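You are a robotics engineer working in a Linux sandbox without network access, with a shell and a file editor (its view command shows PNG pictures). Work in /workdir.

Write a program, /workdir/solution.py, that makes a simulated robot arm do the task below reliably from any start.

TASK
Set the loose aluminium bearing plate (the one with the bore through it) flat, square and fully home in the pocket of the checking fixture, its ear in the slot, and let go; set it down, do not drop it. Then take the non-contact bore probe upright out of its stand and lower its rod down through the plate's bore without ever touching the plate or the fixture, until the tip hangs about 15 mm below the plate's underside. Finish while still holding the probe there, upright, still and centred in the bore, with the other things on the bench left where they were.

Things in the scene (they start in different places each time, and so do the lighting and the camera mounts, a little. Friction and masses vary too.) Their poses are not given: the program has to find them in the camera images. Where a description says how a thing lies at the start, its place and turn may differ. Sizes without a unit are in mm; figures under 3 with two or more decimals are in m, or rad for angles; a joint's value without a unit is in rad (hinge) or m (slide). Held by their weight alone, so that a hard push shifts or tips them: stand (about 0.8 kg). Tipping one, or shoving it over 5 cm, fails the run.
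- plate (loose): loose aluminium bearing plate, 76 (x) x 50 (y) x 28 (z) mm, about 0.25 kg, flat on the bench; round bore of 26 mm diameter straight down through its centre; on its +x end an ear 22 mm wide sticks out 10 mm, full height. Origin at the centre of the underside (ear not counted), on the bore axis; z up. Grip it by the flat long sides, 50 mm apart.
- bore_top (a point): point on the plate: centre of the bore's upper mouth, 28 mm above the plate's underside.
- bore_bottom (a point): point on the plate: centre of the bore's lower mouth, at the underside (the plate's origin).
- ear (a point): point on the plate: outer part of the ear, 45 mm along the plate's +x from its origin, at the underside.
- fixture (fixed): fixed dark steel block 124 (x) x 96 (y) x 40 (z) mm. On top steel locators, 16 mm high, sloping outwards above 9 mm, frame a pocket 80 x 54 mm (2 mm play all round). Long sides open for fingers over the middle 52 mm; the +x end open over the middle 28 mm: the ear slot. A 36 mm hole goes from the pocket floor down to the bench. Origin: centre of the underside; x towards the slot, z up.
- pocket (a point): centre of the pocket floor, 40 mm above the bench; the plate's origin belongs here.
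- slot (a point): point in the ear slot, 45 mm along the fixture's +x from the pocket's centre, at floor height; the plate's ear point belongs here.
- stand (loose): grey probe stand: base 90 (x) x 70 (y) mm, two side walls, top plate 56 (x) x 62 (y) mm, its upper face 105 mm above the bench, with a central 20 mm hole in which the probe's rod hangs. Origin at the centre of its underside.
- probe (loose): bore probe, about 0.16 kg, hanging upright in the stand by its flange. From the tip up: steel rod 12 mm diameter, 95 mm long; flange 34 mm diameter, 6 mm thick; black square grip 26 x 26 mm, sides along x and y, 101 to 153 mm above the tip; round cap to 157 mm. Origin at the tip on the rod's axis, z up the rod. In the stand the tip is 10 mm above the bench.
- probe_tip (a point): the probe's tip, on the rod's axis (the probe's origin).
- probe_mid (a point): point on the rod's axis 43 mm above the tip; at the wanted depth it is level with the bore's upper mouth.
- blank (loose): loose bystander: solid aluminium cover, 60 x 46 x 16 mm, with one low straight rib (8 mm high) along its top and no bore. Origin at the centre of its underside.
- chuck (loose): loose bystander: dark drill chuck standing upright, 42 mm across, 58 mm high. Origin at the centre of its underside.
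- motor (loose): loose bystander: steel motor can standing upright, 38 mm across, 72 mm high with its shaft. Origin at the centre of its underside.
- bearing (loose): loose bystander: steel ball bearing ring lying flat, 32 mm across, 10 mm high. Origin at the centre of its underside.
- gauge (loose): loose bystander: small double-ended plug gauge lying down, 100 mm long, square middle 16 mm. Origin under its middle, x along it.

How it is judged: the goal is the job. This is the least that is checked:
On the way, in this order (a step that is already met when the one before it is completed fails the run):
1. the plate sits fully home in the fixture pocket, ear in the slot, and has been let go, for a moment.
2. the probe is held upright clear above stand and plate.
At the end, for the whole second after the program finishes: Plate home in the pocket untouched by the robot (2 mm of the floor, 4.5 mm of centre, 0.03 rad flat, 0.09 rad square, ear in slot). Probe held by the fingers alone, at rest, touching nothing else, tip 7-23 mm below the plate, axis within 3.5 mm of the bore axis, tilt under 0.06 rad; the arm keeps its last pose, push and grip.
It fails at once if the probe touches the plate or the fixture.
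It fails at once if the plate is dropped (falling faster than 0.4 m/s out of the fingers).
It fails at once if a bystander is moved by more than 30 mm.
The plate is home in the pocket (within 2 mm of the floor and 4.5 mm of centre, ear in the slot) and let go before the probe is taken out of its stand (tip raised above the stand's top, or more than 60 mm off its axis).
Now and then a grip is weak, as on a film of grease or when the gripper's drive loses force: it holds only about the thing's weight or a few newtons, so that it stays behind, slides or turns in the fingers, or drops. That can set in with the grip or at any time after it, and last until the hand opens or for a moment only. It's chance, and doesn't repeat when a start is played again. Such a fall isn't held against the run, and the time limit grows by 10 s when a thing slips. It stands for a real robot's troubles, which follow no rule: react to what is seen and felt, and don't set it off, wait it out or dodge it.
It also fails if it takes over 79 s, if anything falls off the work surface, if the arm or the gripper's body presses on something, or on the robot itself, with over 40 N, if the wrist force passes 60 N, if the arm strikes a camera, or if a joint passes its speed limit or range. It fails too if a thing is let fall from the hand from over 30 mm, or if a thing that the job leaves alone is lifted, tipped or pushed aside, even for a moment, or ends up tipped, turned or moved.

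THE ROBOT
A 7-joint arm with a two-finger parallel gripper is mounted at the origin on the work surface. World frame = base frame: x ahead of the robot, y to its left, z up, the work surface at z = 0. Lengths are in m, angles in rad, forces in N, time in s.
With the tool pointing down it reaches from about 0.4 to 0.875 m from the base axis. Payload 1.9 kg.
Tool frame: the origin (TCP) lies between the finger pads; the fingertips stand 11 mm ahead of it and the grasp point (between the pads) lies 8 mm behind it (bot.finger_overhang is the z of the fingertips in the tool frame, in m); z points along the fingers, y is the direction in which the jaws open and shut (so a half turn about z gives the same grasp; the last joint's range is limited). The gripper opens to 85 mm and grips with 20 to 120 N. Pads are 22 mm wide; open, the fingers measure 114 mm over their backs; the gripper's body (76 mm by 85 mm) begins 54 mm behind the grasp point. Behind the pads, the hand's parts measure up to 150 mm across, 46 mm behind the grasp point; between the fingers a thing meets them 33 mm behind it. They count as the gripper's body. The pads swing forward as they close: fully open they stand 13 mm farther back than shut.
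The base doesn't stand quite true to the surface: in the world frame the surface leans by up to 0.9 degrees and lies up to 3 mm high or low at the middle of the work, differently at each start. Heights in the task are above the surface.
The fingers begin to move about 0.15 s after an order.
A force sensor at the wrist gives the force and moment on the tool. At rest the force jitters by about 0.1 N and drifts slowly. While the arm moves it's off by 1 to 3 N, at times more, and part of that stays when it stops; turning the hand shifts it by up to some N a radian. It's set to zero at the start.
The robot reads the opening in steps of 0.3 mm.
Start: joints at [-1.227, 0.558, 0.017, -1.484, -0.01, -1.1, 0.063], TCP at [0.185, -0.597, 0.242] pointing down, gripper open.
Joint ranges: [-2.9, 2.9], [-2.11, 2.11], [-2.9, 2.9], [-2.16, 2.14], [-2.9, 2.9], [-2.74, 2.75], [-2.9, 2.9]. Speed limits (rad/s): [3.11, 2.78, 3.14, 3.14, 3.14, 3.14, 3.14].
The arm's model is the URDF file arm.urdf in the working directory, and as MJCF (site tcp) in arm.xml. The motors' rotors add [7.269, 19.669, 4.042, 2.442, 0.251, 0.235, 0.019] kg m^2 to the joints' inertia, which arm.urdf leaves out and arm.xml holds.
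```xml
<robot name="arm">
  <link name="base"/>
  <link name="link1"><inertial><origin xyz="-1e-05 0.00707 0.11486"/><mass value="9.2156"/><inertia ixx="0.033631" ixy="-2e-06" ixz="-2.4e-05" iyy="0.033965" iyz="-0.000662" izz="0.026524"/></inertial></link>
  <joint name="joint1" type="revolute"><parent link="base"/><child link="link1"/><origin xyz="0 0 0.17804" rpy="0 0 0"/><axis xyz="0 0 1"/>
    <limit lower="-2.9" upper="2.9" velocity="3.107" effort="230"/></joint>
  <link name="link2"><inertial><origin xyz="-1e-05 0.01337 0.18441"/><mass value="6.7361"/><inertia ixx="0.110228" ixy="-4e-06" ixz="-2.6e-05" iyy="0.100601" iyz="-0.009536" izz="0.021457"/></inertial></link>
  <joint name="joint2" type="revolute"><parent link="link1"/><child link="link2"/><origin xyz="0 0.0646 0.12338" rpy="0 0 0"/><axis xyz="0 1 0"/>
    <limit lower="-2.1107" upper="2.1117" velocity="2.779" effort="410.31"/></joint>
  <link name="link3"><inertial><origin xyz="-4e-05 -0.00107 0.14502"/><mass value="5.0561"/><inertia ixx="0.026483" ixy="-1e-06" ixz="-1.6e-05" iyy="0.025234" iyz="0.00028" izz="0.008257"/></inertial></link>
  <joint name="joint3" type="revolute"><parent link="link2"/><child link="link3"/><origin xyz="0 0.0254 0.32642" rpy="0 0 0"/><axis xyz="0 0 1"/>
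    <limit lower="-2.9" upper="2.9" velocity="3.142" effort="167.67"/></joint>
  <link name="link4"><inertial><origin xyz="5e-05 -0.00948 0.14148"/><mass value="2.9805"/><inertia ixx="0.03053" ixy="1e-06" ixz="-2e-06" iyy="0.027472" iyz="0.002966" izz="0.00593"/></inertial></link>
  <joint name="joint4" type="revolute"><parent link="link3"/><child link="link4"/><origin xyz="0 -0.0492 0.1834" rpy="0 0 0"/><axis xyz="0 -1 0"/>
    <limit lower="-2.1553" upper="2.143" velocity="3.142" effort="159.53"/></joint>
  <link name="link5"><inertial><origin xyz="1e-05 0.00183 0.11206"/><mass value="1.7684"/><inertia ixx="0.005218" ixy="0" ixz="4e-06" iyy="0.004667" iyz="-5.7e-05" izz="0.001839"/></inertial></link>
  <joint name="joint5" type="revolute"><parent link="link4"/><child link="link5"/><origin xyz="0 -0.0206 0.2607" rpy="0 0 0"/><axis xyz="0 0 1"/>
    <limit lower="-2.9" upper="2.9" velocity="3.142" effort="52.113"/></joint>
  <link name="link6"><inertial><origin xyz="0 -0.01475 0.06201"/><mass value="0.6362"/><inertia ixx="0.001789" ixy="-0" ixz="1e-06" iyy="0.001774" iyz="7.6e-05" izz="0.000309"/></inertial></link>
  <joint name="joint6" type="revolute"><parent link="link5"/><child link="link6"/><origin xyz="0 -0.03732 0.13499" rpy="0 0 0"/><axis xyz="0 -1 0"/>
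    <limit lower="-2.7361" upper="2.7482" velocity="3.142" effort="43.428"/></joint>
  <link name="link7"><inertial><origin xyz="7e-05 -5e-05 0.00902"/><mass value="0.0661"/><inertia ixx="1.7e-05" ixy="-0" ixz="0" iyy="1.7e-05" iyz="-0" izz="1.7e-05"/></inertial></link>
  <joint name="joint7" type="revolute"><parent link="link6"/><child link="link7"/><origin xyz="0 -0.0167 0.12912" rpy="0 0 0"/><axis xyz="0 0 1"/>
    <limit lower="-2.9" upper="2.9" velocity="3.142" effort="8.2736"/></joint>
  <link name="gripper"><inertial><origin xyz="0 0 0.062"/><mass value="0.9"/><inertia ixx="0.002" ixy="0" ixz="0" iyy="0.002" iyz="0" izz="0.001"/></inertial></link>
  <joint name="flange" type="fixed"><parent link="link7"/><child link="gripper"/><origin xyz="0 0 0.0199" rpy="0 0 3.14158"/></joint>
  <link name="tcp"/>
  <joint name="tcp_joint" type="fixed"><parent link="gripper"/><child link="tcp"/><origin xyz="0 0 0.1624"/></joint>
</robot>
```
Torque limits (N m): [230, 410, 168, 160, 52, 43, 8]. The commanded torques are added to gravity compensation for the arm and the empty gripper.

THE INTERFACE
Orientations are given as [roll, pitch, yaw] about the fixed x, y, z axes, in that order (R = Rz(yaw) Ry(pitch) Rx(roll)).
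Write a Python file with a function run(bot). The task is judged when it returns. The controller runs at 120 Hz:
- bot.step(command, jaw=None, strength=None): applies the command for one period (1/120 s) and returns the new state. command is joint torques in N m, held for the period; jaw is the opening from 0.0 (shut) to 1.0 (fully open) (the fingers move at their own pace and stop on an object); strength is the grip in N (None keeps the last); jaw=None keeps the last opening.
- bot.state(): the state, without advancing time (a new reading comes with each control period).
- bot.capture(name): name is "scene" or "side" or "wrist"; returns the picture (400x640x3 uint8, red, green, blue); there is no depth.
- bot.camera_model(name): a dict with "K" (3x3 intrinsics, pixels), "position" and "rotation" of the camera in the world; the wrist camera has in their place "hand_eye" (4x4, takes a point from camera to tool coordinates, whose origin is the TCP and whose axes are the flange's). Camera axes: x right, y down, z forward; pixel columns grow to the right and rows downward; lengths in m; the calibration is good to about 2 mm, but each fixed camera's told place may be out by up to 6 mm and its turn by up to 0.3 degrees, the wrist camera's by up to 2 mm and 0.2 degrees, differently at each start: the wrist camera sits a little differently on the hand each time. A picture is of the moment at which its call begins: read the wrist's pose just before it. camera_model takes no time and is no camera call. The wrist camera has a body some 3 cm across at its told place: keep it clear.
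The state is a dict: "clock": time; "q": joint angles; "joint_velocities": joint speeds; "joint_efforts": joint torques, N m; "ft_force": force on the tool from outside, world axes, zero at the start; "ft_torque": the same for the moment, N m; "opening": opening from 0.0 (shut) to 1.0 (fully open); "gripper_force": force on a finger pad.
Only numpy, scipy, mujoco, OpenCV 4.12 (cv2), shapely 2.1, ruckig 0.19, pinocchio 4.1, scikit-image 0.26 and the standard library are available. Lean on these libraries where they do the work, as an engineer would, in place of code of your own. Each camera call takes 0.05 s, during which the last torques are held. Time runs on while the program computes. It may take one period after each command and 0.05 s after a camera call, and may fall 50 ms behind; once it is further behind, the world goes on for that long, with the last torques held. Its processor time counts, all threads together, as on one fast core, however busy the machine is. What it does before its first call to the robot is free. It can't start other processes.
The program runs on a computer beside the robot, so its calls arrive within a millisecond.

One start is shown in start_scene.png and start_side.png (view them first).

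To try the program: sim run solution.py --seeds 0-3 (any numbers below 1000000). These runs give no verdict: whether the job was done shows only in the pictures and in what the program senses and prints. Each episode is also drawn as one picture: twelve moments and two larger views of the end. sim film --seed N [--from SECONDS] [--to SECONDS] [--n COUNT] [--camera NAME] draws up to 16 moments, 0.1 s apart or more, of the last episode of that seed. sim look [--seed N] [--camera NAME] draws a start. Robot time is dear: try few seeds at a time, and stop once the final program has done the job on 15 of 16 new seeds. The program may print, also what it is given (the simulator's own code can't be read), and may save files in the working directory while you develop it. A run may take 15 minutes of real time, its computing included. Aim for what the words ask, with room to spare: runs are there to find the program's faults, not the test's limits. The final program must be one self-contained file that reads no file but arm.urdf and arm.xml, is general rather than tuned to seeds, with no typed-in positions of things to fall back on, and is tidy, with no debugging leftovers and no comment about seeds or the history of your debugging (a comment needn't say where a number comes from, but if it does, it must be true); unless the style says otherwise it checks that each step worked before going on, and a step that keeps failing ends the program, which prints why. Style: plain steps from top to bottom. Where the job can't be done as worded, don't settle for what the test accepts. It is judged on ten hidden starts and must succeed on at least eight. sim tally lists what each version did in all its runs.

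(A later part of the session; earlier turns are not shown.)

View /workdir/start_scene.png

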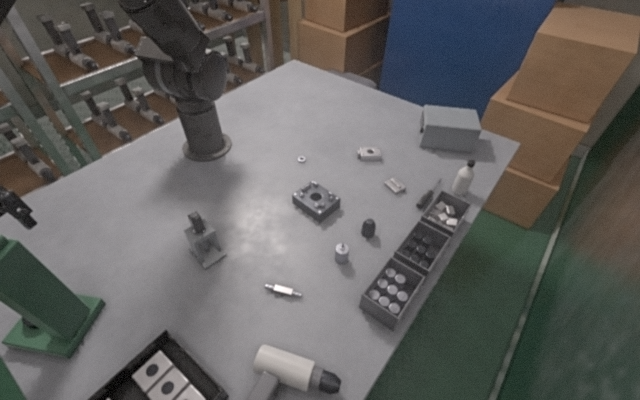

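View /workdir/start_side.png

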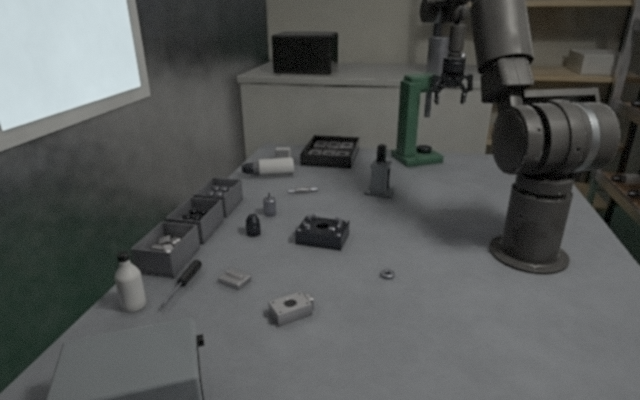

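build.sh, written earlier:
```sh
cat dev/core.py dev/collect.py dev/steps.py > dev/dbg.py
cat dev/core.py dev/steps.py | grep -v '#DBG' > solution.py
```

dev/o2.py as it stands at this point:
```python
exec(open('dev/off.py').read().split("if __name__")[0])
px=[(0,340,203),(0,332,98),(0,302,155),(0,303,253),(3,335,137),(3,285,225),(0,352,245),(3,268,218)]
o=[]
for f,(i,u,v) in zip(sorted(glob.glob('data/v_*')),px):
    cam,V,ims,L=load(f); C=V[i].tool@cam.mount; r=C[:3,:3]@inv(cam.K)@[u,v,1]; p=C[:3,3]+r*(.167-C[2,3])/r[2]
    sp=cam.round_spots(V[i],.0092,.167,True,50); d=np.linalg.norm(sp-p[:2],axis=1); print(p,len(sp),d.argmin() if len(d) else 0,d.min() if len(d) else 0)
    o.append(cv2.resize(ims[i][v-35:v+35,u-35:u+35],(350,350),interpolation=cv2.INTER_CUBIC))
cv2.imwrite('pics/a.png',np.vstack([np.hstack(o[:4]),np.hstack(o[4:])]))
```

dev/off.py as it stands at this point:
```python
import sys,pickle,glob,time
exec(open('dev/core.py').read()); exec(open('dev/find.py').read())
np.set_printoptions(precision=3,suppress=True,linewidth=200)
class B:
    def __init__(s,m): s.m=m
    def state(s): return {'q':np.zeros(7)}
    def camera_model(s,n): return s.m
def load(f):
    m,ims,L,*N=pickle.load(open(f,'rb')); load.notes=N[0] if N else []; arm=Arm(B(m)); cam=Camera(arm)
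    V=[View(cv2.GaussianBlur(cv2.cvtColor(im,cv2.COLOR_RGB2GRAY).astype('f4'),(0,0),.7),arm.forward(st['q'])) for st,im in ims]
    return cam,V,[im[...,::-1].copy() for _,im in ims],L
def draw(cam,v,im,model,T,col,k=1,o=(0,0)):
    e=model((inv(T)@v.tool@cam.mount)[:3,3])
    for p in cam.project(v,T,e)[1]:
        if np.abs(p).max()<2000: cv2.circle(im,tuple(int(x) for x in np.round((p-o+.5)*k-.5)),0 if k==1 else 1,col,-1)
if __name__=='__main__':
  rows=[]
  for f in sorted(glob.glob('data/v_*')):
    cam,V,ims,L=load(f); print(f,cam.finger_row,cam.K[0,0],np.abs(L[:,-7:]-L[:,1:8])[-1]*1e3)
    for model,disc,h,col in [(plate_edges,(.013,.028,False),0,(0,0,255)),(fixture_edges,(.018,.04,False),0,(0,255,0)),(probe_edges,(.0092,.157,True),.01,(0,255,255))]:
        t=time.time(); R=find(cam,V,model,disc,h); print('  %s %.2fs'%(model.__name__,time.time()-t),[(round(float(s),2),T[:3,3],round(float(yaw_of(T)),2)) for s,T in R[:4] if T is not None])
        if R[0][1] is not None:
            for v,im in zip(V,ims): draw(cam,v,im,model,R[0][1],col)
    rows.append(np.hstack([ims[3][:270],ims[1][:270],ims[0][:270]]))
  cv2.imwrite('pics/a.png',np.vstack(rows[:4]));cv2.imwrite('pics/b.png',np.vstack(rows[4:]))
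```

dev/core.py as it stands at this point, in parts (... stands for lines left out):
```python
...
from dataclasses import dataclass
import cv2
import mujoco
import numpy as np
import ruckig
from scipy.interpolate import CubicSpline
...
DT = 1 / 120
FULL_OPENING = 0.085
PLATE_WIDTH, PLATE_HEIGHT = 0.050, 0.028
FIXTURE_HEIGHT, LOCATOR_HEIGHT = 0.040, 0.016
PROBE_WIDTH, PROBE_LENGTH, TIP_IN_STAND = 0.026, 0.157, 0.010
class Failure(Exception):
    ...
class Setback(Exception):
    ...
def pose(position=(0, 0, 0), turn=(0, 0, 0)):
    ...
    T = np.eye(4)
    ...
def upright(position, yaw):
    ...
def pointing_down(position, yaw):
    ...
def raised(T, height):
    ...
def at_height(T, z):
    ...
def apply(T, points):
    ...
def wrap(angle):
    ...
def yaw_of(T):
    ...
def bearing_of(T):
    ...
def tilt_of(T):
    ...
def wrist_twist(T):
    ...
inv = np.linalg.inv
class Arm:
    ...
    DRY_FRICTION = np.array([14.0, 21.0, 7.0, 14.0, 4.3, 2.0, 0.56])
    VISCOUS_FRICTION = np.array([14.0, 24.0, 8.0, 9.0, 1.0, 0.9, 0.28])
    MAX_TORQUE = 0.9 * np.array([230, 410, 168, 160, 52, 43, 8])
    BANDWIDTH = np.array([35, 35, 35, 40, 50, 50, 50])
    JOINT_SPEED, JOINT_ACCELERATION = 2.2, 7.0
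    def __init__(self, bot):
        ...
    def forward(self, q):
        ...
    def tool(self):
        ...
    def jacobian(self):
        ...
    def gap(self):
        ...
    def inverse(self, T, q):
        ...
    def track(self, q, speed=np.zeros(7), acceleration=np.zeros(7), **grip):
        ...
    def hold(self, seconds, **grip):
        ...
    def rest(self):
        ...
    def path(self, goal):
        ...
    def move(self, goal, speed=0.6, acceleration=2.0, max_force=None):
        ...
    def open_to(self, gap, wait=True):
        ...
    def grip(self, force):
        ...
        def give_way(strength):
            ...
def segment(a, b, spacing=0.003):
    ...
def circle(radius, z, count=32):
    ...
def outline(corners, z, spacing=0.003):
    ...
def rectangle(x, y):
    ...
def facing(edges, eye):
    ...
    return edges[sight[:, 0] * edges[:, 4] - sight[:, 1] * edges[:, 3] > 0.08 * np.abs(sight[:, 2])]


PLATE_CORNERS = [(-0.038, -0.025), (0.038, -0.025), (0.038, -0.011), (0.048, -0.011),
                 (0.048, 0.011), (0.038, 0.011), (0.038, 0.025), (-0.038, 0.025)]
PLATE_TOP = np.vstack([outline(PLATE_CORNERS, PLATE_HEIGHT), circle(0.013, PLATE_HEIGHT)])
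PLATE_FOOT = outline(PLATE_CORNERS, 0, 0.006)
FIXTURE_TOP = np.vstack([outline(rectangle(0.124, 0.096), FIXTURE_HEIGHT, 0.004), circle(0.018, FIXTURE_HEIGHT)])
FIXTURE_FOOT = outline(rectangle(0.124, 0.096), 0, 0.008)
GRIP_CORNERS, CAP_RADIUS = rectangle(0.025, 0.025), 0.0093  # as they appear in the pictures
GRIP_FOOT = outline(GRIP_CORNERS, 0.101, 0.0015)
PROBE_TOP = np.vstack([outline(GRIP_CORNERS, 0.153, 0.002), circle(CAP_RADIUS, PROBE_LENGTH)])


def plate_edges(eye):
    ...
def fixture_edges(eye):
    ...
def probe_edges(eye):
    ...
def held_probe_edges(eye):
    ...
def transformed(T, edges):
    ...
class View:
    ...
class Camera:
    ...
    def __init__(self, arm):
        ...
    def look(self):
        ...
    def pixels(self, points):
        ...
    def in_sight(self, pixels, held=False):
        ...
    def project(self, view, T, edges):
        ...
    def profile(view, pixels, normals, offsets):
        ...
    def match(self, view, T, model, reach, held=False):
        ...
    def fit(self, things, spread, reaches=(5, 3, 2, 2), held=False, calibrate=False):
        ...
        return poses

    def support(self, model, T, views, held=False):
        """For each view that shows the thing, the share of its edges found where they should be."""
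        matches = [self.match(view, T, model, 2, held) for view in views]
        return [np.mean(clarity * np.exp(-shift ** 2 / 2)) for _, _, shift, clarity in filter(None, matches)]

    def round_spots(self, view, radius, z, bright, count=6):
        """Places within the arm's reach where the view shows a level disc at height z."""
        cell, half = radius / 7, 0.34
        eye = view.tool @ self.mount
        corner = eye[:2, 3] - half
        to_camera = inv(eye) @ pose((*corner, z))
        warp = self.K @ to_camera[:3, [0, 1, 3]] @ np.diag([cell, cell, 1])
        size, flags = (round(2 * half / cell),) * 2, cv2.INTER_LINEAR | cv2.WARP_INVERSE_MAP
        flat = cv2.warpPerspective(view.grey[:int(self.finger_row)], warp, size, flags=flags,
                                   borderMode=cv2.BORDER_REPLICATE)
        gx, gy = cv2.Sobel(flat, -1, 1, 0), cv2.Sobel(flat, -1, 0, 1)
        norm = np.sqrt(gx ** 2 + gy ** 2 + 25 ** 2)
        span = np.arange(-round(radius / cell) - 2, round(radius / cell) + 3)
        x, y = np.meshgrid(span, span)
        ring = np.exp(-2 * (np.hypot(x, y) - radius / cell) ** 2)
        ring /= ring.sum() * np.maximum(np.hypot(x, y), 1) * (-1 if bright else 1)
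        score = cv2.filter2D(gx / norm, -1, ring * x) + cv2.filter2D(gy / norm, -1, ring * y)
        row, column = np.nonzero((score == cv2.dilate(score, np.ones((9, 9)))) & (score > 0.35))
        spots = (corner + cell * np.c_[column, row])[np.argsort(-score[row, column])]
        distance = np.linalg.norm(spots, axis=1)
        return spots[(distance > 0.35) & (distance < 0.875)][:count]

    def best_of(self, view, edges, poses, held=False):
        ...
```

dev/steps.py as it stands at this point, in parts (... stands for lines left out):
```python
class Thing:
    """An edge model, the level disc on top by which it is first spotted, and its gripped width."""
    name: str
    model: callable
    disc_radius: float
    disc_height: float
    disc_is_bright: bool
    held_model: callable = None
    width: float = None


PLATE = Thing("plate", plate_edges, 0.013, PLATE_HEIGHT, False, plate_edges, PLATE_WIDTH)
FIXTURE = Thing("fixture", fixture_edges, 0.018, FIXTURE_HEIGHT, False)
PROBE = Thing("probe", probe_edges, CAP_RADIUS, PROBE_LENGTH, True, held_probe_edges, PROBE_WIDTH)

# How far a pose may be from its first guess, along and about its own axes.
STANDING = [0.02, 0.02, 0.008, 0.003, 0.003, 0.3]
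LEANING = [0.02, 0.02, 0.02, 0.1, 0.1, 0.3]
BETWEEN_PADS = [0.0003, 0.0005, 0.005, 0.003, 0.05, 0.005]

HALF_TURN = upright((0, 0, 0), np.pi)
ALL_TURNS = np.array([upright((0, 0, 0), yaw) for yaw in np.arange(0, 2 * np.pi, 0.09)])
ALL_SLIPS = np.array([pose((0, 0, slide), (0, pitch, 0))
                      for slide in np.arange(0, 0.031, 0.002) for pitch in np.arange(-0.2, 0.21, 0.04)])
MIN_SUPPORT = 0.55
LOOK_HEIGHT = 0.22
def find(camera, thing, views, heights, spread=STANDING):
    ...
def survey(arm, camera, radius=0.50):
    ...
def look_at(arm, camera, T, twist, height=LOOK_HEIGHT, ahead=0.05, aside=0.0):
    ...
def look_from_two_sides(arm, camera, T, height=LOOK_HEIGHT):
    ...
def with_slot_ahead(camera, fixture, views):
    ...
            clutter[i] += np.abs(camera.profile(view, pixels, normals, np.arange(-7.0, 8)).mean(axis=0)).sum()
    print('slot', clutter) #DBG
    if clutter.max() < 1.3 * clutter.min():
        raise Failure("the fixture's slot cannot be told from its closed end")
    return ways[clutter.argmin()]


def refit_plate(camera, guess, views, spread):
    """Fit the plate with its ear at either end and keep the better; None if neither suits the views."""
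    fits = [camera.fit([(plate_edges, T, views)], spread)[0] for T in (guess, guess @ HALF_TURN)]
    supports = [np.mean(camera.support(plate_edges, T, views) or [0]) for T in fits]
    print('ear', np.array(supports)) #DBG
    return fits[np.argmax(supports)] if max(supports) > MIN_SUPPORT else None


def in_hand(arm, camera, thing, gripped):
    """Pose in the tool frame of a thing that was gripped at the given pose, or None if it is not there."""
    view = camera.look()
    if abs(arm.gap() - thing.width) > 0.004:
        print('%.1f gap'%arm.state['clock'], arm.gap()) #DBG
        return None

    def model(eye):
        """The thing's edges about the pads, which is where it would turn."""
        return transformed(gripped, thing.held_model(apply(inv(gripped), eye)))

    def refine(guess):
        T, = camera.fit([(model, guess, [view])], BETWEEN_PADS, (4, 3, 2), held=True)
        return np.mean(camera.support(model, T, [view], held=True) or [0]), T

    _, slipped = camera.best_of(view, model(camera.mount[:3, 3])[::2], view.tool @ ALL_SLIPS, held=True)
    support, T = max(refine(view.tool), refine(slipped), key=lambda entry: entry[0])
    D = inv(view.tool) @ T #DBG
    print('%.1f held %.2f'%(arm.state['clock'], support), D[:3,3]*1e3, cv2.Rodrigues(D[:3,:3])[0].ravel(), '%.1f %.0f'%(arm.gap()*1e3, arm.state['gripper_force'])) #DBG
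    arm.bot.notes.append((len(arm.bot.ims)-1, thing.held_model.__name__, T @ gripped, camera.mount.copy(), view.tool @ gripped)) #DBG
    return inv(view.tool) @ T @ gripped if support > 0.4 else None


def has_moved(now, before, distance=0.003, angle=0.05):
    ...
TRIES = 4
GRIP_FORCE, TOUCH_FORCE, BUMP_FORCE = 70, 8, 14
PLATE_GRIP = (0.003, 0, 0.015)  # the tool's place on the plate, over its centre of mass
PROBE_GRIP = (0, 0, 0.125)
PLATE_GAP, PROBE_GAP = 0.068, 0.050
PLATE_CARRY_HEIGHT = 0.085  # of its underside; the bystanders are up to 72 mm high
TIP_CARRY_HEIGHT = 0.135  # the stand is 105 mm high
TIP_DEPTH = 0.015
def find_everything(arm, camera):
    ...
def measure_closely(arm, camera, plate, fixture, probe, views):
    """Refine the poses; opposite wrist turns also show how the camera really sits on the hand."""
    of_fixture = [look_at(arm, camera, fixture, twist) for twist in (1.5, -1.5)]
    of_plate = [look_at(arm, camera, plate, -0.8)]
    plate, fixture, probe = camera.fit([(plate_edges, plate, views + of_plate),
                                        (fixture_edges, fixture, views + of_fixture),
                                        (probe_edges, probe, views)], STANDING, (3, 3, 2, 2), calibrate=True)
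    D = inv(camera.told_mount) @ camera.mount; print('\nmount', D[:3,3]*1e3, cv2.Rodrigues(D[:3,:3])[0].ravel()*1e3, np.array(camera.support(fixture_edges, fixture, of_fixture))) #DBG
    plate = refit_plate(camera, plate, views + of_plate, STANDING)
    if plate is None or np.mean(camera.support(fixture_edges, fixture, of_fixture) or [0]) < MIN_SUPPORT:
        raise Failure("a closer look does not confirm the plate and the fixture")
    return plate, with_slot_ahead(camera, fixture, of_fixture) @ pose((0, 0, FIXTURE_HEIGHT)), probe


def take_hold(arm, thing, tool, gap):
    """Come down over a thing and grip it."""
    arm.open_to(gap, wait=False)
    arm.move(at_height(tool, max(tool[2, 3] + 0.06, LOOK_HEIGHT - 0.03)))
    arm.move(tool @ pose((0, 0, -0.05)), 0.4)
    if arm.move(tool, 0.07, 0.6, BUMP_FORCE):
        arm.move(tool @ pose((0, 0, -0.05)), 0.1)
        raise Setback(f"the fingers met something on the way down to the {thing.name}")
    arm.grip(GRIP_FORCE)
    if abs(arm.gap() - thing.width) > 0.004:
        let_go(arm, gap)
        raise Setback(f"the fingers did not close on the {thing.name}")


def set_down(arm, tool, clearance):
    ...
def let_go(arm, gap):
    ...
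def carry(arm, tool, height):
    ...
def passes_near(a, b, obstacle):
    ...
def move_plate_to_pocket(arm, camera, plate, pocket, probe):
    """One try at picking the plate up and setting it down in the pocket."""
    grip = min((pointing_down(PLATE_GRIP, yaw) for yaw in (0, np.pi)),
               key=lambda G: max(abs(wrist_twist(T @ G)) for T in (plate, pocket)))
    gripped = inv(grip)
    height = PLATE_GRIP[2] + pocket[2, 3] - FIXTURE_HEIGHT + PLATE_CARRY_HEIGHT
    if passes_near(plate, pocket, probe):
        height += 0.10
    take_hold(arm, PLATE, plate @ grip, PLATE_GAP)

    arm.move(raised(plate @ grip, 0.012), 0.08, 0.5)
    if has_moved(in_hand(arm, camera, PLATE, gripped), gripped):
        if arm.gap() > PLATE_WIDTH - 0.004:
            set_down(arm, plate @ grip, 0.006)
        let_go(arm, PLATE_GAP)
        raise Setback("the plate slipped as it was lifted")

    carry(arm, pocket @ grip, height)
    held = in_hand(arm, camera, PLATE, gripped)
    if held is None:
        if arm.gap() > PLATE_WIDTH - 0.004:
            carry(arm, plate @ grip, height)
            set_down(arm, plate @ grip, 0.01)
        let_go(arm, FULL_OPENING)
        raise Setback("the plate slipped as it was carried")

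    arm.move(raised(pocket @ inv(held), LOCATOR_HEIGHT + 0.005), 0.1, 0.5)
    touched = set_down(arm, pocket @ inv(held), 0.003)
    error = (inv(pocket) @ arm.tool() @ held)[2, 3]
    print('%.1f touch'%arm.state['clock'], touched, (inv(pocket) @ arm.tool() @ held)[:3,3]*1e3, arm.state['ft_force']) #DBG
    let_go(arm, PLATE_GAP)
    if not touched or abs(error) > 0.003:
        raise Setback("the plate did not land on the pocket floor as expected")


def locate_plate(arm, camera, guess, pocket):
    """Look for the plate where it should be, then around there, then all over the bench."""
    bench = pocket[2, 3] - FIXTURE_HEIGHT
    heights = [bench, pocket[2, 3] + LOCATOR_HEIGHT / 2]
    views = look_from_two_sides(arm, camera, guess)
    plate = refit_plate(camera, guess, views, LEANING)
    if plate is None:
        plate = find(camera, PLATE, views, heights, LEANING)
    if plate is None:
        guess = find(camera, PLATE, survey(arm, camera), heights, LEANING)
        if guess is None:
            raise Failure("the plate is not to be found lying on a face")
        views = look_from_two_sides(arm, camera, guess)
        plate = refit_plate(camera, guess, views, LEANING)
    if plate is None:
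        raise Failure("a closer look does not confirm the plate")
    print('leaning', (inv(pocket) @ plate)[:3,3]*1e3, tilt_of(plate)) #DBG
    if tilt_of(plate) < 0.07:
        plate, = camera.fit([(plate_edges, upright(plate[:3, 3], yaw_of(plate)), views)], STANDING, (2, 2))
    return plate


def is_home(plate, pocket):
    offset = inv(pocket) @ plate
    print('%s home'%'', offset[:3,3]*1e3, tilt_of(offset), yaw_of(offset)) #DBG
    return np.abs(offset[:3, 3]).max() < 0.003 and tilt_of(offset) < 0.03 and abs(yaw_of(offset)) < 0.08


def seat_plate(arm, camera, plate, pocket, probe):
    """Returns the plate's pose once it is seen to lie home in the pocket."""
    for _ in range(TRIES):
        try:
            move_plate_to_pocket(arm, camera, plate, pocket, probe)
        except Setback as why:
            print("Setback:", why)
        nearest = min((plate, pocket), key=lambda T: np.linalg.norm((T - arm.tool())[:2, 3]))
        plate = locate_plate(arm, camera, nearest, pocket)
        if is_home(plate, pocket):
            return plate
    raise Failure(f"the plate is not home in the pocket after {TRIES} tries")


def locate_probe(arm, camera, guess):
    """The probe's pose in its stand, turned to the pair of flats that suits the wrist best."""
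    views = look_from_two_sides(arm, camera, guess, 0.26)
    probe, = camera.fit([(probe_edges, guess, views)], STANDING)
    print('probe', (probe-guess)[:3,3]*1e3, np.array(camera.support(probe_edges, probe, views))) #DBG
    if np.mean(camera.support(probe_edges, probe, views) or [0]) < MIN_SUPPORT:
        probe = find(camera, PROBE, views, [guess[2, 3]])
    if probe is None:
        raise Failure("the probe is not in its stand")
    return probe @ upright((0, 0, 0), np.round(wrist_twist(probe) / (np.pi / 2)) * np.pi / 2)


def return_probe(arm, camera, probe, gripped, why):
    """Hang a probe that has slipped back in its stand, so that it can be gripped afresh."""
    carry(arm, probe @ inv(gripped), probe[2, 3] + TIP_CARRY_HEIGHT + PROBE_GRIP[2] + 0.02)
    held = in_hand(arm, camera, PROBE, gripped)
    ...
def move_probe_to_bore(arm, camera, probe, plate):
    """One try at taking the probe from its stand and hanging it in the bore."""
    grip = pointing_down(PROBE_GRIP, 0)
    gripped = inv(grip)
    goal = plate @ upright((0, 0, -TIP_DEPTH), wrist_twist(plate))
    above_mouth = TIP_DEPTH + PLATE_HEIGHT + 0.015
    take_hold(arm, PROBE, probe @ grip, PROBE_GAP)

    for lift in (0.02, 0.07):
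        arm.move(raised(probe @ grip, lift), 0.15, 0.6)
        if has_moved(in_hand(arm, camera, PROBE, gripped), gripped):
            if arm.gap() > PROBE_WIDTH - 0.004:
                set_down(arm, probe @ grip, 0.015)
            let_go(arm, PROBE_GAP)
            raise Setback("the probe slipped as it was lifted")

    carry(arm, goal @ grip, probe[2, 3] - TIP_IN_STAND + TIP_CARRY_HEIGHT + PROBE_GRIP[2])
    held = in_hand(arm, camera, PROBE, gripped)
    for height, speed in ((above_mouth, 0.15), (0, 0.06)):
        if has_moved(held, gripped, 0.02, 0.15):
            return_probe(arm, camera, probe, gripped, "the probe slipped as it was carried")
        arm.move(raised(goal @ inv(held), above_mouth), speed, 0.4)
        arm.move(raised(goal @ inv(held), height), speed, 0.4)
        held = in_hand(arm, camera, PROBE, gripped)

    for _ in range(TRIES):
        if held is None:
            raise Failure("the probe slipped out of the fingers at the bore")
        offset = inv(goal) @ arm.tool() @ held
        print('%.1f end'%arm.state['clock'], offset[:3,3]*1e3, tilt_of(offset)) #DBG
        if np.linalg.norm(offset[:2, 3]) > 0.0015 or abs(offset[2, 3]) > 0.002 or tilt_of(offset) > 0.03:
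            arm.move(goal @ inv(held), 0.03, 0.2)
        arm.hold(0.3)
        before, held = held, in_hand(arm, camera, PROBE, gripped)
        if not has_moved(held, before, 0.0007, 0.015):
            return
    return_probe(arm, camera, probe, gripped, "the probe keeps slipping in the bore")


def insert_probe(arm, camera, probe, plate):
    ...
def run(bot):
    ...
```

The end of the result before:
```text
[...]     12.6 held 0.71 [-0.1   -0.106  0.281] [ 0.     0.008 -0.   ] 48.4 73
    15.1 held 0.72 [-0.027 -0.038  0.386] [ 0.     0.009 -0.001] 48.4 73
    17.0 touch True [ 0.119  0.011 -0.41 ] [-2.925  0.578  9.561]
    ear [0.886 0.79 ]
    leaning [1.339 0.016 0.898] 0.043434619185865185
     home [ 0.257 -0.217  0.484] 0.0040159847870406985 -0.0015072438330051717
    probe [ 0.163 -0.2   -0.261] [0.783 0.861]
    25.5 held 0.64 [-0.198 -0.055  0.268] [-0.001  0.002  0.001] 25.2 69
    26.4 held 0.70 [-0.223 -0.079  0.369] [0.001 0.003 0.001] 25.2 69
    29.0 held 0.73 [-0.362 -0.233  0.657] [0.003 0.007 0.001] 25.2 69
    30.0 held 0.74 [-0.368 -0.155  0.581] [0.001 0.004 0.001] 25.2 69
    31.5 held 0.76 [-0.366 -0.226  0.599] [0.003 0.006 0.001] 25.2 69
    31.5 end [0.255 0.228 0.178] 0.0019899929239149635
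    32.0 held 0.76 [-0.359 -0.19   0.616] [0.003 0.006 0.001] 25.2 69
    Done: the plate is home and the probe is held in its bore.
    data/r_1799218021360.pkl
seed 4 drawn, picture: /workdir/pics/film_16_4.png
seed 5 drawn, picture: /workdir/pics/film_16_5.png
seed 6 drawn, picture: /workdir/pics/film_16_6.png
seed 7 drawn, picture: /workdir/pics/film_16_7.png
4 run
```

```bash
cd /workdir; cat > dev/o5.py <<'E'
exec(open('dev/off.py').read().split("if __name__")[0])
exec(open('dev/steps.py').read())
o=[]
for f,idx in [('data/r_1799218038963.pkl',[9,10,6]),('data/r_1799218065701.pkl',[9,10,13])]:
    cam,V,ims,L=load(f); cam.mount=load.notes[0][3]
    T=find(cam,PLATE,[V[9],V[10]],[.04],STANDING)
    for i in idx:
        TT=T if i!=6 else find(cam,PLATE,V[:4]+[V[6]],[0])
        c=cam.pixels(apply(inv(V[i].tool@cam.mount)@TT,np.array([[0,0,.028]])))[0]; x,y=int(c[0]-75),max(0,int(c[1]-75))
        im=cv2.resize(ims[i][y:y+150,x:x+150],None,fx=4,fy=4,interpolation=cv2.INTER_CUBIC)
        draw(cam,V[i],im,plate_edges,TT,(0,0,255),4,(x,y)); o.append(im)
cv2.imwrite('pics/a.png',np.vstack([np.hstack(o[:3]),np.hstack(o[3:])]))
E
python dev/o5.py
```

View /workdir/pics/a.png

```text
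plate 0.83 [0.533 0.147 0.04 ]; plate 0.91 [ 0.438 -0.32  -0.007]; plate 0.87 [ 0.639 -0.106  0.042];
```

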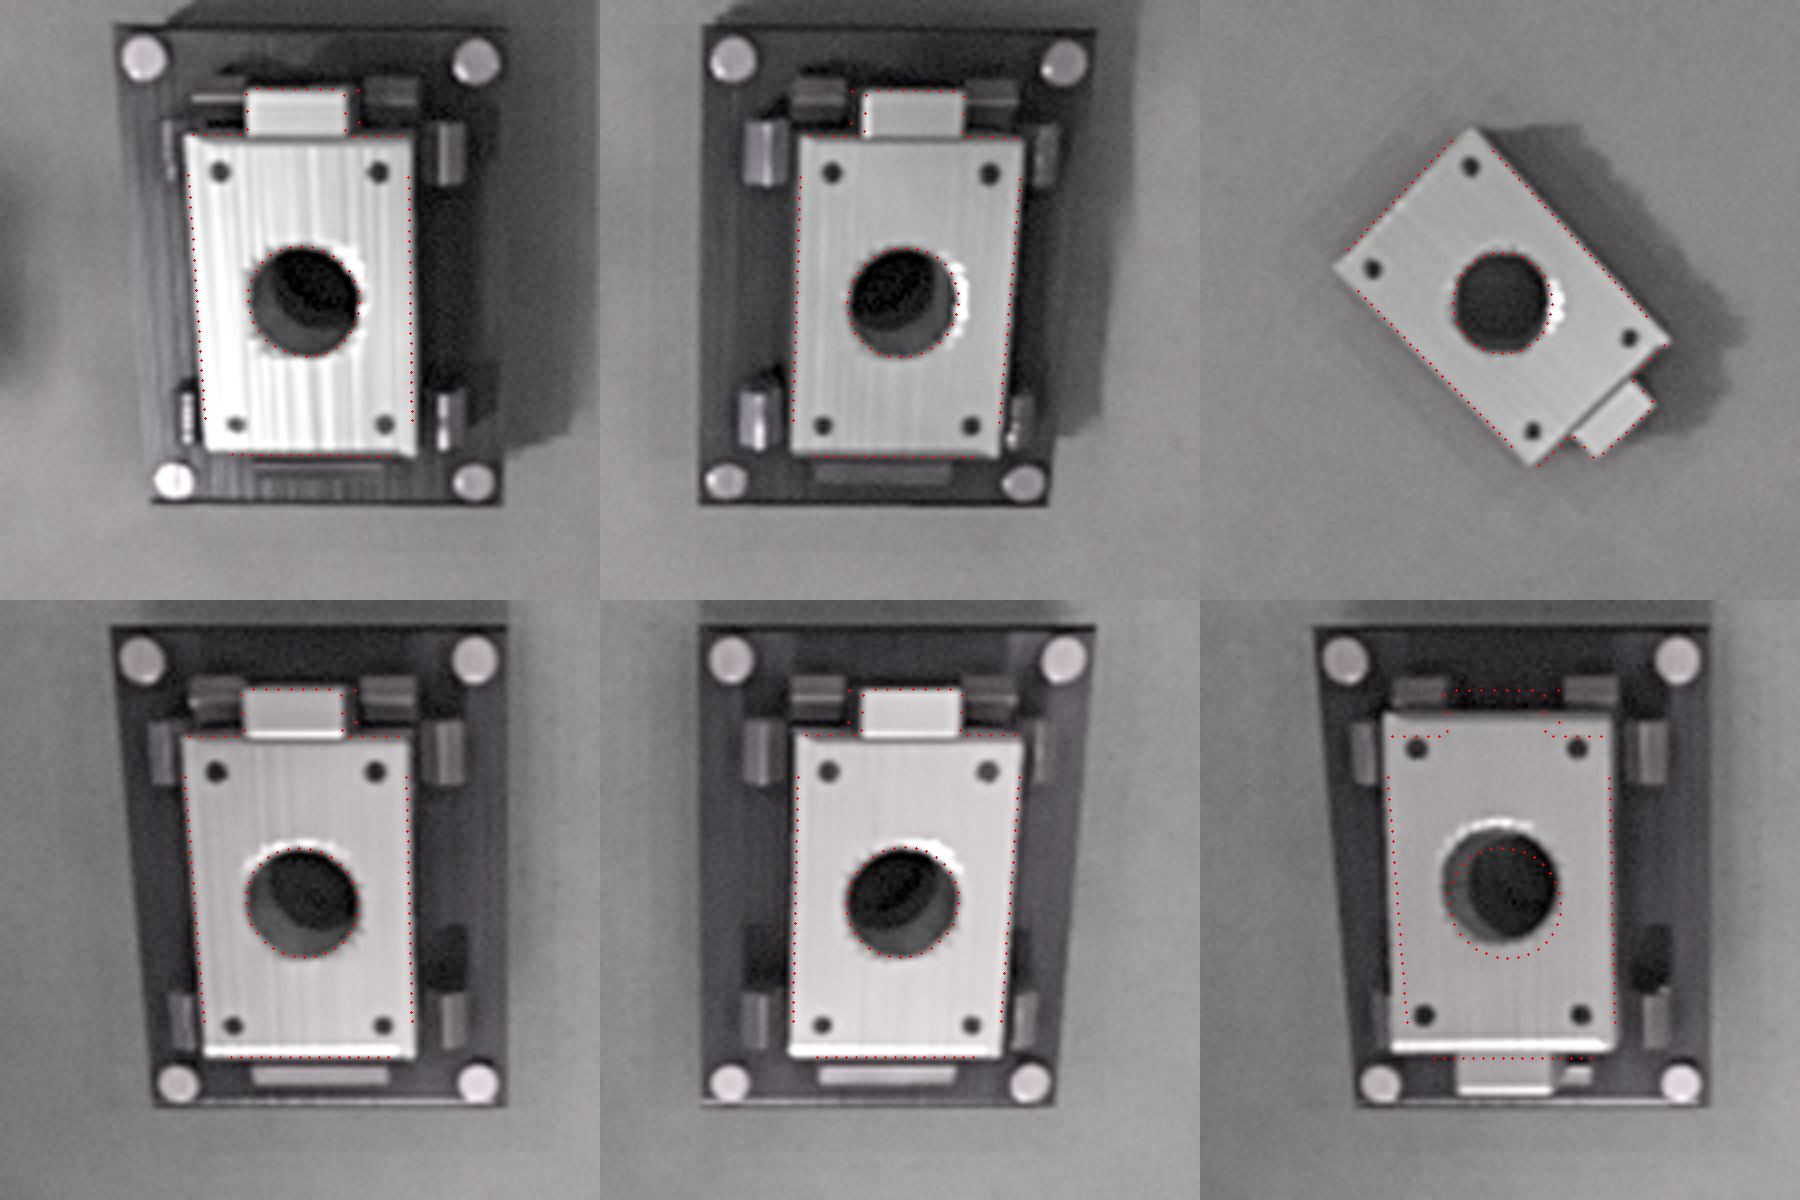

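```bash
cd /workdir; cat > dev/ed.py <<'E'
class Ed:
    def __init__(s,f): s.f=f; s.s=open(f).read()
    def rep(s,a,b):
        assert s.s.count(a)==1,(s.s.count(a),a)
        s.s=s.s.replace(a,b)
    def span(s,a,b,new): s.rep(s.s[s.s.index(a):s.s.index(b)],new)
    def save(s): open(s.f,'w').write(s.s)
E
python - <<'E'
import sys; sys.path.insert(0,'dev'); from ed import Ed
e=Ed('dev/core.py')
e.rep('FIXTURE_TOP =','''EAR_SIDES = np.vstack([segment((0.039, y, PLATE_HEIGHT), (0.048, y, PLATE_HEIGHT), 0.001) for y in (-0.011, 0.011)])
FIXTURE_TOP =''')
e.save()
e=Ed('dev/steps.py')
e.span('def refit_plate','def in_hand','''def refit_plate(camera, guess, views, spread):
    """Fit the plate, with +x towards the end that shows the ear; None if it does not suit the views."""
    fits = [camera.fit([(plate_edges, T, views)], spread)[0] for T in (guess, guess @ HALF_TURN)]
    ears = [camera.mean_support(lambda eye: EAR_SIDES, T, views) for T in fits]
    plate = fits[np.argmax(ears)]
    print('ear', np.array(ears), '%.2f'%camera.mean_support(plate_edges, plate, views)) #DBG
    return plate if camera.mean_support(plate_edges, plate, views) > MIN_SUPPORT else None


''')
e.rep('''    width: float = None
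''','''    width: float = None
    play: float = None  # how far off centre it may sit along the pads
''')
e.rep('plate_edges, PLATE_WIDTH)','plate_edges, PLATE_WIDTH, 0.002)')
e.rep('held_probe_edges, PROBE_WIDTH)','held_probe_edges, PROBE_WIDTH, 0.0003)')
e.rep('BETWEEN_PADS = [0.0003, 0.0005, 0.005, 0.003, 0.05, 0.005]\n','')
e.rep('''        T, = camera.fit([(model, guess, [view])], BETWEEN_PADS, (4, 3, 2), held=True)
        return np.mean(camera.support(model, T, [view], held=True) or [0]), T''','''        between_pads = [thing.play, 0.0005, 0.005, 0.003, 0.05, 0.005]
        T, = camera.fit([(model, guess, [view])], between_pads, (4, 3, 2), held=True)
        return camera.mean_support(model, T, [view], held=True), T''')
e.rep('np.mean(camera.support(fixture_edges, fixture, of_fixture) or [0])','camera.mean_support(fixture_edges, fixture, of_fixture)')
e.rep('np.mean(camera.support(probe_edges, probe, views) or [0])','camera.mean_support(probe_edges, probe, views)')
e.rep('''def take_hold(arm, thing, tool, gap):
    """Come down over a thing and grip it."""
''','''def take_hold(arm, camera, thing, T, grip, gap):
    """Come down over a thing at pose T and grip it. Returns its pose in the tool frame."""
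    tool = T @ grip
''')
e.rep('''    if abs(arm.gap() - thing.width) > 0.004:
        let_go(arm, gap)
        raise Setback(f"the fingers did not close on the {thing.name}")
''','''    held = in_hand(arm, camera, thing, inv(grip))
    if held is None:
        let_go(arm, gap)
        raise Setback(f"the fingers did not close on the {thing.name}")
    return held
''')
e.rep('''    gripped = inv(grip)
    height = PLATE''','    height = PLATE')
e.rep('take_hold(arm, PLATE, plate @ grip, PLATE_GAP)','gripped = take_hold(arm, camera, PLATE, plate, grip, PLATE_GAP)')
e.rep('''    gripped = inv(grip)
    goal''','    goal')
e.rep('take_hold(arm, PROBE, probe @ grip, PROBE_GAP)','gripped = take_hold(arm, camera, PROBE, probe, grip, PROBE_GAP)')
e.span('def locate_plate','def seat_plate','''def is_home(plate, pocket):
    """A plate that is caught on a locator has its centre at least 4.5 mm above the floor."""
    offset = inv(pocket) @ plate
    print('home', offset[:3,3]*1e3, '%.3f'%yaw_of(offset)) #DBG
    return np.abs(offset[:3, 3]).max() < 0.003 and abs(yaw_of(offset)) < 0.08


def locate_plate(arm, camera, guess, pocket):
    """Look for the plate where it should be, then around there, then all over the bench."""
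    heights = [pocket[2, 3] - FIXTURE_HEIGHT, pocket[2, 3] + LOCATOR_HEIGHT / 2]
    views = look_from_two_sides(arm, camera, guess)
    plate = refit_plate(camera, guess, views, STANDING)
    if plate is not None and is_home(plate, pocket):
        return plate
    plate = find(camera, PLATE, views, heights, LEANING)
    if plate is None:
        plate = find(camera, PLATE, survey(arm, camera), heights, LEANING)
        if plate is None:
            raise Failure("the plate is not to be found lying flat")
        views = look_from_two_sides(arm, camera, plate)
    print('leaning', (inv(pocket) @ plate)[:3,3]*1e3, tilt_of(plate)) #DBG
    if tilt_of(plate) < 0.11:
        plate = refit_plate(camera, upright(plate[:3, 3], yaw_of(plate)), views, STANDING)
    else:
        plate = refit_plate(camera, plate, views, LEANING)
    if plate is None:
        raise Failure("a closer look does not confirm the plate")
    return plate


''')
e.save()
e=Ed('dev/core.py')
e.rep('''    def round_spots''','''    def mean_support(self, model, T, views, held=False):
        return np.mean(self.support(model, T, views, held) or [0])

    def round_spots''')
e.save()
E
sh dev/build.sh; sim run dev/dbg.py --seeds 5-12 | grep -v drawn
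```

```text
seed 5: ran (41.64 s, 0.46 s of it while the program computed)
  peaks (forces smoothed over 0.04 s; joint_speed as a share of its limit): {'wrist_N': 14.73, 'joint_speed': 0.68}
  printed:
    plate 0.92 [ 0.44  -0.322 -0.01 ]; fixture 0.75 [ 0.535  0.147 -0.003]; probe 0.78 [0.522 0.328 0.011]; 
    mount [-0.882  1.953  0.849] [-0.692  0.196 -0.901] [0.678 0.763]
    ear [0.939 0.118] 0.91
    slot [282.833  27.859]
    13.0 held 0.73 [ 0.27   0.08  -0.713] [ 0.     0.018 -0.001] 49.8 5
    13.6 held 0.73 [ 0.814  0.021 11.363] [-0.     0.028  0.001] 49.5 5
    Setback: the plate slipped as it was lifted
    ear [0.972 0.1  ] 0.86
    home [ -13.483 -476.584  -42.689] -2.031
    plate 0.88 [ 0.437 -0.322 -0.006]; leaning [ -14.974 -479.004  -42.212] 0.09348127372879902
    ear [0.972 0.101] 0.87
    home [ -13.533 -476.717  -42.751] -2.031
    21.2 held 0.70 [-0.364  0.015  0.906] [ 0.    -0.013 -0.002] 48.7 72
    21.8 held 0.68 [-0.235  0.031  0.286] [ 0.    -0.003 -0.002] 48.7 72
    24.7 held 0.68 [ 0.275 -0.129 -0.118] [ 0.    -0.002  0.002] 48.7 72
    26.6 touch True [ 0.121 -0.028 -0.188] [-0.478 -1.796  8.91 ]
    ear [0.892 0.213] 0.82
    home [ 0.31  -0.023  0.75 ] -0.002
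    home [ 0.31  -0.023  0.75 ] -0.002
    probe [ 0.421  0.06  -1.258] [0.751 0.797]
    33.7 held 0.66 [-0.061 -0.002  0.01 ] [ 0.002 -0.009 -0.002] 25.2 68
    34.3 held 0.59 [ 0.054 -0.019  0.072] [ 0.002  0.004 -0.001] 25.2 68
    35.1 held 0.69 [-0.023 -0.028 -0.005] [ 0.001 -0.    -0.001] 25.2 68
    37.1 held 0.66 [ 0.1   -0.059  0.301] [0.001 0.014 0.   ] 25.2 68
    38.2 held 0.67 [-0.036  0.075  0.123] [0.    0.005 0.   ] 25.2 68
    39.7 held 0.73 [-0.051  0.068  0.25 ] [0.002 0.009 0.001] 25.2 68
    39.7 end [0.615 0.124 0.041] 0.004451082885138804
    40.2 held 0.72 [0.002 0.008 0.222] [0.002 0.009 0.001] 25.2 68
    Done: the plate is home and the probe is held in its bore.
    data/r_1799218179820.pkl
seed 6: ran (32.91 s, 0.33 s of it while the program computed)
  peaks (forces smoothed over 0.04 s; joint_speed as a share of its limit): {'wrist_N': 14.61, 'joint_speed': 0.68}
  printed:
    plate 0.85 [ 0.477 -0.23   0.002]; fixture 0.79 [ 0.639 -0.106  0.001]; probe 0.86 [0.388 0.319 0.015]; 
    mount [-1.038  1.169  0.44 ] [1.224 1.134 1.532] [0.842 0.805]
    ear [0.941 0.132] 0.87
    slot [ 20.042 715.799]
    12.0 held 0.73 [-0.194  0.217  1.09 ] [-0.     0.012 -0.007] 48.4 73
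    12.6 held 0.70 [ 0.075  0.009 -0.126] [-0.     0.003 -0.004] 48.4 73
    14.7 held 0.68 [ 0.279 -0.08  -0.79 ] [0.    0.004 0.   ] 48.4 73
    16.5 touch True [ 0.135 -0.129  0.149] [-3.857  0.012  6.953]
    ear [0.94  0.182] 0.87
    home [0.017 0.034 1.003] -0.009
    home [0.017 0.034 1.003] -0.009
    probe [-0.052  0.11  -0.409] [0.772 0.834]
    24.1 held 0.68 [-0.292 -0.114  0.041] [-0.    -0.009 -0.   ] 25.2 69
    24.7 held 0.67 [-0.272  0.001  0.391] [-0.001  0.002  0.   ] 25.2 69
    25.6 held 0.74 [-0.245 -0.061  0.39 ] [ 0.001  0.001 -0.   ] 25.2 69
    28.4 held 0.74 [-0.604  0.1    1.087] [ 0.002  0.013 -0.001] 25.2 69
    29.5 held 0.76 [-0.589  0.067  0.99 ] [ 0.002  0.012 -0.001] 25.2 69
    31.0 held 0.78 [-0.605  0.081  1.12 ] [ 0.002  0.013 -0.   ] 25.2 69
    31.0 end [0.312 0.016 0.062] 0.001993908883572039
    31.5 held 0.77 [-0.586  0.07   1.08 ] [ 0.002  0.013 -0.001] 25.2 69
    Done: the plate is home and the probe is held in its bore.
    data/r_1799218165458.pkl
seed 7: ran (33.82 s, 0.38 s of it while the program computed)
  peaks (forces smoothed over 0.04 s; joint_speed as a share of its limit): {'wrist_N': 14.2, 'joint_speed': 0.68}
  printed:
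    plate 0.83 [0.419 0.316 0.003]; fixture 0.77 [0.624 0.022 0.001]; probe 0.83 [ 0.357 -0.302  0.006]; 
    mount [0.383 0.835 0.306] [ 0.71  -1.019  2.44 ] [0.727 0.885]
    ear [0.861 0.186] 0.85
    slot [ 19.655 418.407]
    12.2 held 0.74 [-0.258 -0.135  0.586] [ 0.     0.006 -0.   ] 48.7 72
    12.8 held 0.73 [0.038 0.001 0.015] [0.    0.001 0.   ] 48.4 73
    15.3 held 0.72 [0.225 0.074 0.009] [ 0.     0.006 -0.001] 48.4 73
    17.2 touch True [ 0.225 -0.014 -0.561] [-2.626  0.652  7.702]
    ear [0.938 0.15 ] 0.89
    home [ 0.337 -0.174  0.487] -0.004
    home [ 0.337 -0.174  0.487] -0.004
    probe [ 0.086 -0.137 -0.39 ] [0.787 0.868]
    25.3 held 0.68 [-0.244 -0.068  0.241] [-0.001  0.003  0.002] 25.2 69
    25.9 held 0.62 [-0.088  0.048  0.132] [-0.001  0.     0.002] 25.2 69
    26.8 held 0.70 [-0.059 -0.098  0.144] [0.002 0.001 0.001] 25.2 69
    29.4 held 0.73 [-0.242 -0.197  0.496] [0.003 0.003 0.001] 25.2 69
    30.4 held 0.76 [-0.283 -0.098  0.525] [0.002 0.002 0.002] 25.2 69
    31.9 held 0.76 [-0.241 -0.137  0.448] [0.003 0.003 0.002] 25.2 69
    31.9 end [0.282 0.126 0.268] 0.0013712184276536983
    32.4 held 0.77 [-0.18  -0.171  0.349] [0.003 0.002 0.001] 25.2 69
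    Done: the plate is home and the probe is held in its bore.
    data/r_1799218165021.pkl
seed 8: ran (33.11 s, 0.39 s of it while the program computed)
  peaks (forces smoothed over 0.04 s; joint_speed as a share of its limit): {'wrist_N': 15.94, 'joint_speed': 0.68}
  printed:
    plate 0.85 [ 0.514 -0.373 -0.   ]; fixture 0.79 [ 0.502  0.084 -0.001]; probe 0.80 [0.381 0.34  0.009]; 
    mount [0.409 0.45  0.165] [ 0.161 -0.926 -1.185] [0.838 0.72 ]
    ear [0.955 0.181] 0.84
    slot [ 14.395 446.942]
    12.3 held 0.61 [-0.589  0.054  1.054] [ 0.    -0.018 -0.001] 48.4 73
    12.8 held 0.62 [ 0.22  -0.026 -0.187] [0.    0.007 0.   ] 48.4 73
    15.7 held 0.60 [ 0.707 -0.002 -0.527] [-0.     0.021 -0.004] 48.4 73
    17.5 touch True [ 0.052 -0.036 -0.365] [ 1.085  1.075 11.61 ]
    ear [0.938 0.242] 0.86
    home [ 0.24  -0.109  0.784] -0.003
    home [ 0.24  -0.109  0.784] -0.003
    probe [ 0.195  0.157 -0.035] [0.817 0.858]
    24.9 held 0.68 [-0.708 -0.096  1.18 ] [ 0.     0.008 -0.   ] 25.2 69
    25.6 held 0.68 [-0.368 -0.05   0.638] [ 0.001  0.005 -0.001] 25.2 69
    26.4 held 0.74 [-0.341 -0.044  0.512] [0.    0.004 0.   ] 25.2 69
    28.6 held 0.72 [ 0.038  0.112 -0.202] [ 0.002 -0.008  0.001] 25.2 69
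    29.7 held 0.75 [ 0.073  0.079 -0.286] [ 0.002 -0.01   0.001] 25.2 69
    31.2 held 0.77 [-0.001  0.155 -0.127] [ 0.001 -0.007  0.   ] 25.2 69
    31.2 end [ 0.409 -0.13  -0.015] 0.0030376801884066922
    31.7 held 0.76 [ 0.043  0.154 -0.217] [ 0.001 -0.007  0.001] 25.2 69
    Done: the plate is home and the probe is held in its bore.
    data/r_1799218165346.pkl
seed 9: ran (32.82 s, 0.4 s of it while the program computed)
  peaks (forces smoothed over 0.04 s; joint_speed as a share of its limit): {'wrist_N': 15.62, 'joint_speed': 0.68}
  printed:
    plate 0.88 [ 0.468 -0.346 -0.001]; fixture 0.72 [ 0.63   0.011 -0.004]; probe 0.76 [0.459 0.249 0.006]; 
    mount [-0.96   0.801  0.441] [-1.743 -0.805  0.746] [0.795 0.772]
    ear [0.946 0.157] 0.91
    slot [275.89   25.519]
    12.2 held 0.61 [-0.429  0.013  0.068] [-0.    -0.003  0.001] 48.7 72
    12.8 held 0.64 [-0.902  0.011  0.18 ] [-0.   -0.03  0.  ] 48.7 72
    15.4 held 0.62 [ 0.142 -0.074 -0.04 ] [-0.    -0.002 -0.001] 48.7 72
    17.2 touch True [ 0.086  0.017 -0.152] [-2.541  2.848 10.384]
    ear [0.843 0.116] 0.84
    home [0.445 0.114 0.27 ] -0.001
    home [0.445 0.114 0.27 ] -0.001
    probe [-0.117 -0.77  -0.271] [0.763 0.726]
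    24.5 held 0.59 [-0.038  0.14  -0.386] [-0.    -0.015  0.   ] 25.2 68
    25.2 held 0.57 [ 0.004 -0.003  0.042] [-0.     0.001  0.   ] 25.2 68
    26.0 held 0.62 [-0.065 -0.102  0.022] [0.001 0.001 0.001] 25.2 68
    28.3 held 0.59 [-0.122 -0.206  0.436] [ 0.     0.012 -0.   ] 25.2 68
    29.4 held 0.62 [-0.145 -0.136  0.217] [0.001 0.004 0.   ] 25.2 68
    30.9 held 0.62 [-0.145 -0.177  0.237] [ 0.     0.003 -0.001] 25.2 68
    30.9 end [0.001 0.045 0.136] 0.0008574702419310941
    31.4 held 0.63 [-0.124 -0.151  0.229] [ 0.     0.002 -0.   ] 25.2 68
    Done: the plate is home and the probe is held in its bore.
    data/r_1799218204117.pkl
seed 10: ran (33.67 s, 0.4 s of it while the program computed)
  peaks (forces smoothed over 0.04 s; joint_speed as a share of its limit): {'wrist_N': 16.03, 'joint_speed': 0.68}
  printed:
    plate 0.86 [0.52  0.363 0.003]; fixture 0.78 [ 0.527 -0.004 -0.   ]; probe 0.81 [ 0.492 -0.388  0.008]; 
    mount [ 0.941  0.095 -0.007] [0.728 1.274 1.751] [0.794 0.776]
    ear [0.882 0.118] 0.86
    slot [493.666  17.538]
    12.4 held 0.73 [-0.394  0.029  0.176] [-0.    -0.008  0.002] 48.7 72
    13.0 held 0.71 [-0.221 -0.008  0.221] [-0.    -0.002  0.003] 48.7 72
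    15.5 held 0.66 [-0.058  0.006 -0.322] [0.    0.01  0.003] 48.7 72
    17.3 touch True [ 0.181 -0.021  0.485] [-1.587  0.078 10.905]
    ear [0.938 0.214] 0.87
    home [ 0.542 -0.135  1.073] 0.004
    home [ 0.542 -0.135  1.073] 0.004
    probe [-0.073 -0.102 -0.522] [0.823 0.848]
    25.2 held 0.63 [-0.293  0.122 -0.423] [ 0.   -0.02  0.  ] 25.2 68
    25.8 held 0.59 [-0.058  0.06   0.163] [-0.001 -0.002  0.001] 25.2 69
    26.7 held 0.64 [-0.128  0.033  0.365] [0.    0.003 0.   ] 25.2 69
    29.2 held 0.69 [0.046 0.012 0.081] [-0.    -0.001 -0.001] 25.2 69
    30.3 held 0.72 [-0.085 -0.036  0.162] [-0.    -0.002 -0.001] 25.2 69
    31.8 held 0.75 [-0.073 -0.043  0.268] [-0.     0.004 -0.001] 25.2 69
    31.8 end [ 0.893 -0.005  0.049] 0.0062816486197518236
    32.2 held 0.75 [-0.059 -0.025  0.278] [ 0.     0.004 -0.001] 25.2 69
    Done: the plate is home and the probe is held in its bore.
    data/r_1799218204685.pkl
seed 11: ran (42.17 s, 1.12 s of it while the program computed)
  peaks (forces smoothed over 0.04 s; joint_speed as a share of its limit): {'wrist_N': 14.9, 'joint_speed': 0.68}
  printed:
    plate 0.82 [ 0.495 -0.307 -0.002]; fixture 0.74 [ 0.52  -0.109 -0.004]; probe 0.55 None; plate 0.81 [ 0.495 -0.307 -0.003]; fixture 0.74 [ 0.52  -0.109 -0.004]; probe 0.76 [0.616 0.341 0.004]; 
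    mount [-0.454 -0.45  -0.216] [ 0.646 -2.372 -0.712] [0.788 0.723]
    ear [0.946 0.235] 0.83
    slot [396.431  19.691]
    19.6 held 0.67 [-0.618  0.109  0.094] [-0.    -0.019  0.002] 48.7 73
    20.1 held 0.67 [-0.374  0.052  0.542] [-0.    -0.008 -0.   ] 48.7 73
    24.1 held 0.71 [ 0.373  0.103 -0.532] [-0.     0.001 -0.001] 48.7 73
    25.9 touch True [0.133 0.124 0.522] [1.264 0.062 8.579]
    ear [0.958 0.25 ] 0.84
    home [-0.034  0.017  0.485] -0.002
    home [-0.034  0.017  0.485] -0.002
    probe [ 0.109 -0.258 -0.036] [0.777 0.826]
    33.5 held 0.70 [-0.105  0.156 -0.055] [ 0.    -0.001  0.001] 25.2 68
    34.1 held 0.65 [-0.139  0.043  0.253] [-0.001  0.     0.001] 25.2 69
    35.0 held 0.71 [-0.116  0.     0.275] [-0.     0.     0.001] 25.2 69
    37.7 held 0.71 [-0.07   0.022  0.063] [-0.001  0.001 -0.001] 25.2 69
    38.8 held 0.74 [-0.094 -0.012  0.14 ] [ 0.     0.    -0.001] 25.2 69
    40.3 held 0.76 [-0.053  0.017  0.007] [-0.001 -0.001 -0.001] 25.2 69
    40.3 end [ 0.088 -0.066  0.29 ] 0.0009309189926762819
    40.7 held 0.78 [-0.08   0.04   0.068] [-0.    -0.    -0.001] 25.2 69
    Done: the plate is home and the probe is held in its bore.
    data/r_1799218213515.pkl
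seed 12: ran (33.57 s, 0.38 s of it while the program computed)
  peaks (forces smoothed over 0.04 s; joint_speed as a share of its limit): {'wrist_N': 16.14, 'joint_speed': 0.68}
  printed:
    plate 0.83 [ 0.541  0.361 -0.003]; fixture 0.80 [0.598 0.058 0.   ]; probe 0.88 [ 0.416 -0.404  0.011]; 
    mount [-0.259  1.339  0.565] [-0.378  1.254  0.354] [0.796 0.799]
    ear [0.926 0.109] 0.86
    slot [336.274  46.178]
    12.0 held 0.62 [ 0.102 -0.006  0.058] [0.    0.009 0.003] 48.4 72
    12.6 held 0.62 [-0.069  0.002  0.304] [0.    0.006 0.001] 48.4 72
    15.0 held 0.68 [-0.067  0.129  1.256] [0.    0.012 0.   ] 48.4 72
    16.9 touch True [ 0.167 -0.103 -0.31 ] [-1.551 -0.005  7.831]
    ear [0.898 0.159] 0.84
    home [ 0.054 -0.129  0.183] -0.000
    home [ 0.054 -0.129  0.183] -0.000
    probe [ 0.19  -0.557 -0.668] [0.828 0.769]
    24.7 held 0.68 [-0.238  0.071  0.491] [ 0.001  0.009 -0.001] 25.2 69
    25.4 held 0.63 [-0.199 -0.057  0.316] [ 0.001  0.002 -0.   ] 25.2 69
    26.2 held 0.72 [-0.169 -0.059  0.385] [ 0.002  0.003 -0.   ] 25.2 69
    29.1 held 0.64 [0.004 0.107 0.063] [ 0.001 -0.002  0.001] 25.2 69
    30.1 held 0.68 [0.035 0.018 0.058] [ 0.003 -0.004 -0.   ] 25.2 69
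    31.7 held 0.73 [ 0.095  0.053 -0.036] [ 0.001 -0.003  0.   ] 25.2 69
    31.7 end [ 0.338 -0.242  0.276] 0.002015006161315944
    32.1 held 0.73 [0.066 0.097 0.028] [ 0.002 -0.003 -0.   ] 25.2 69
    Done: the plate is home and the probe is held in its bore.
    data/r_1799218218659.pkl
8 run
```

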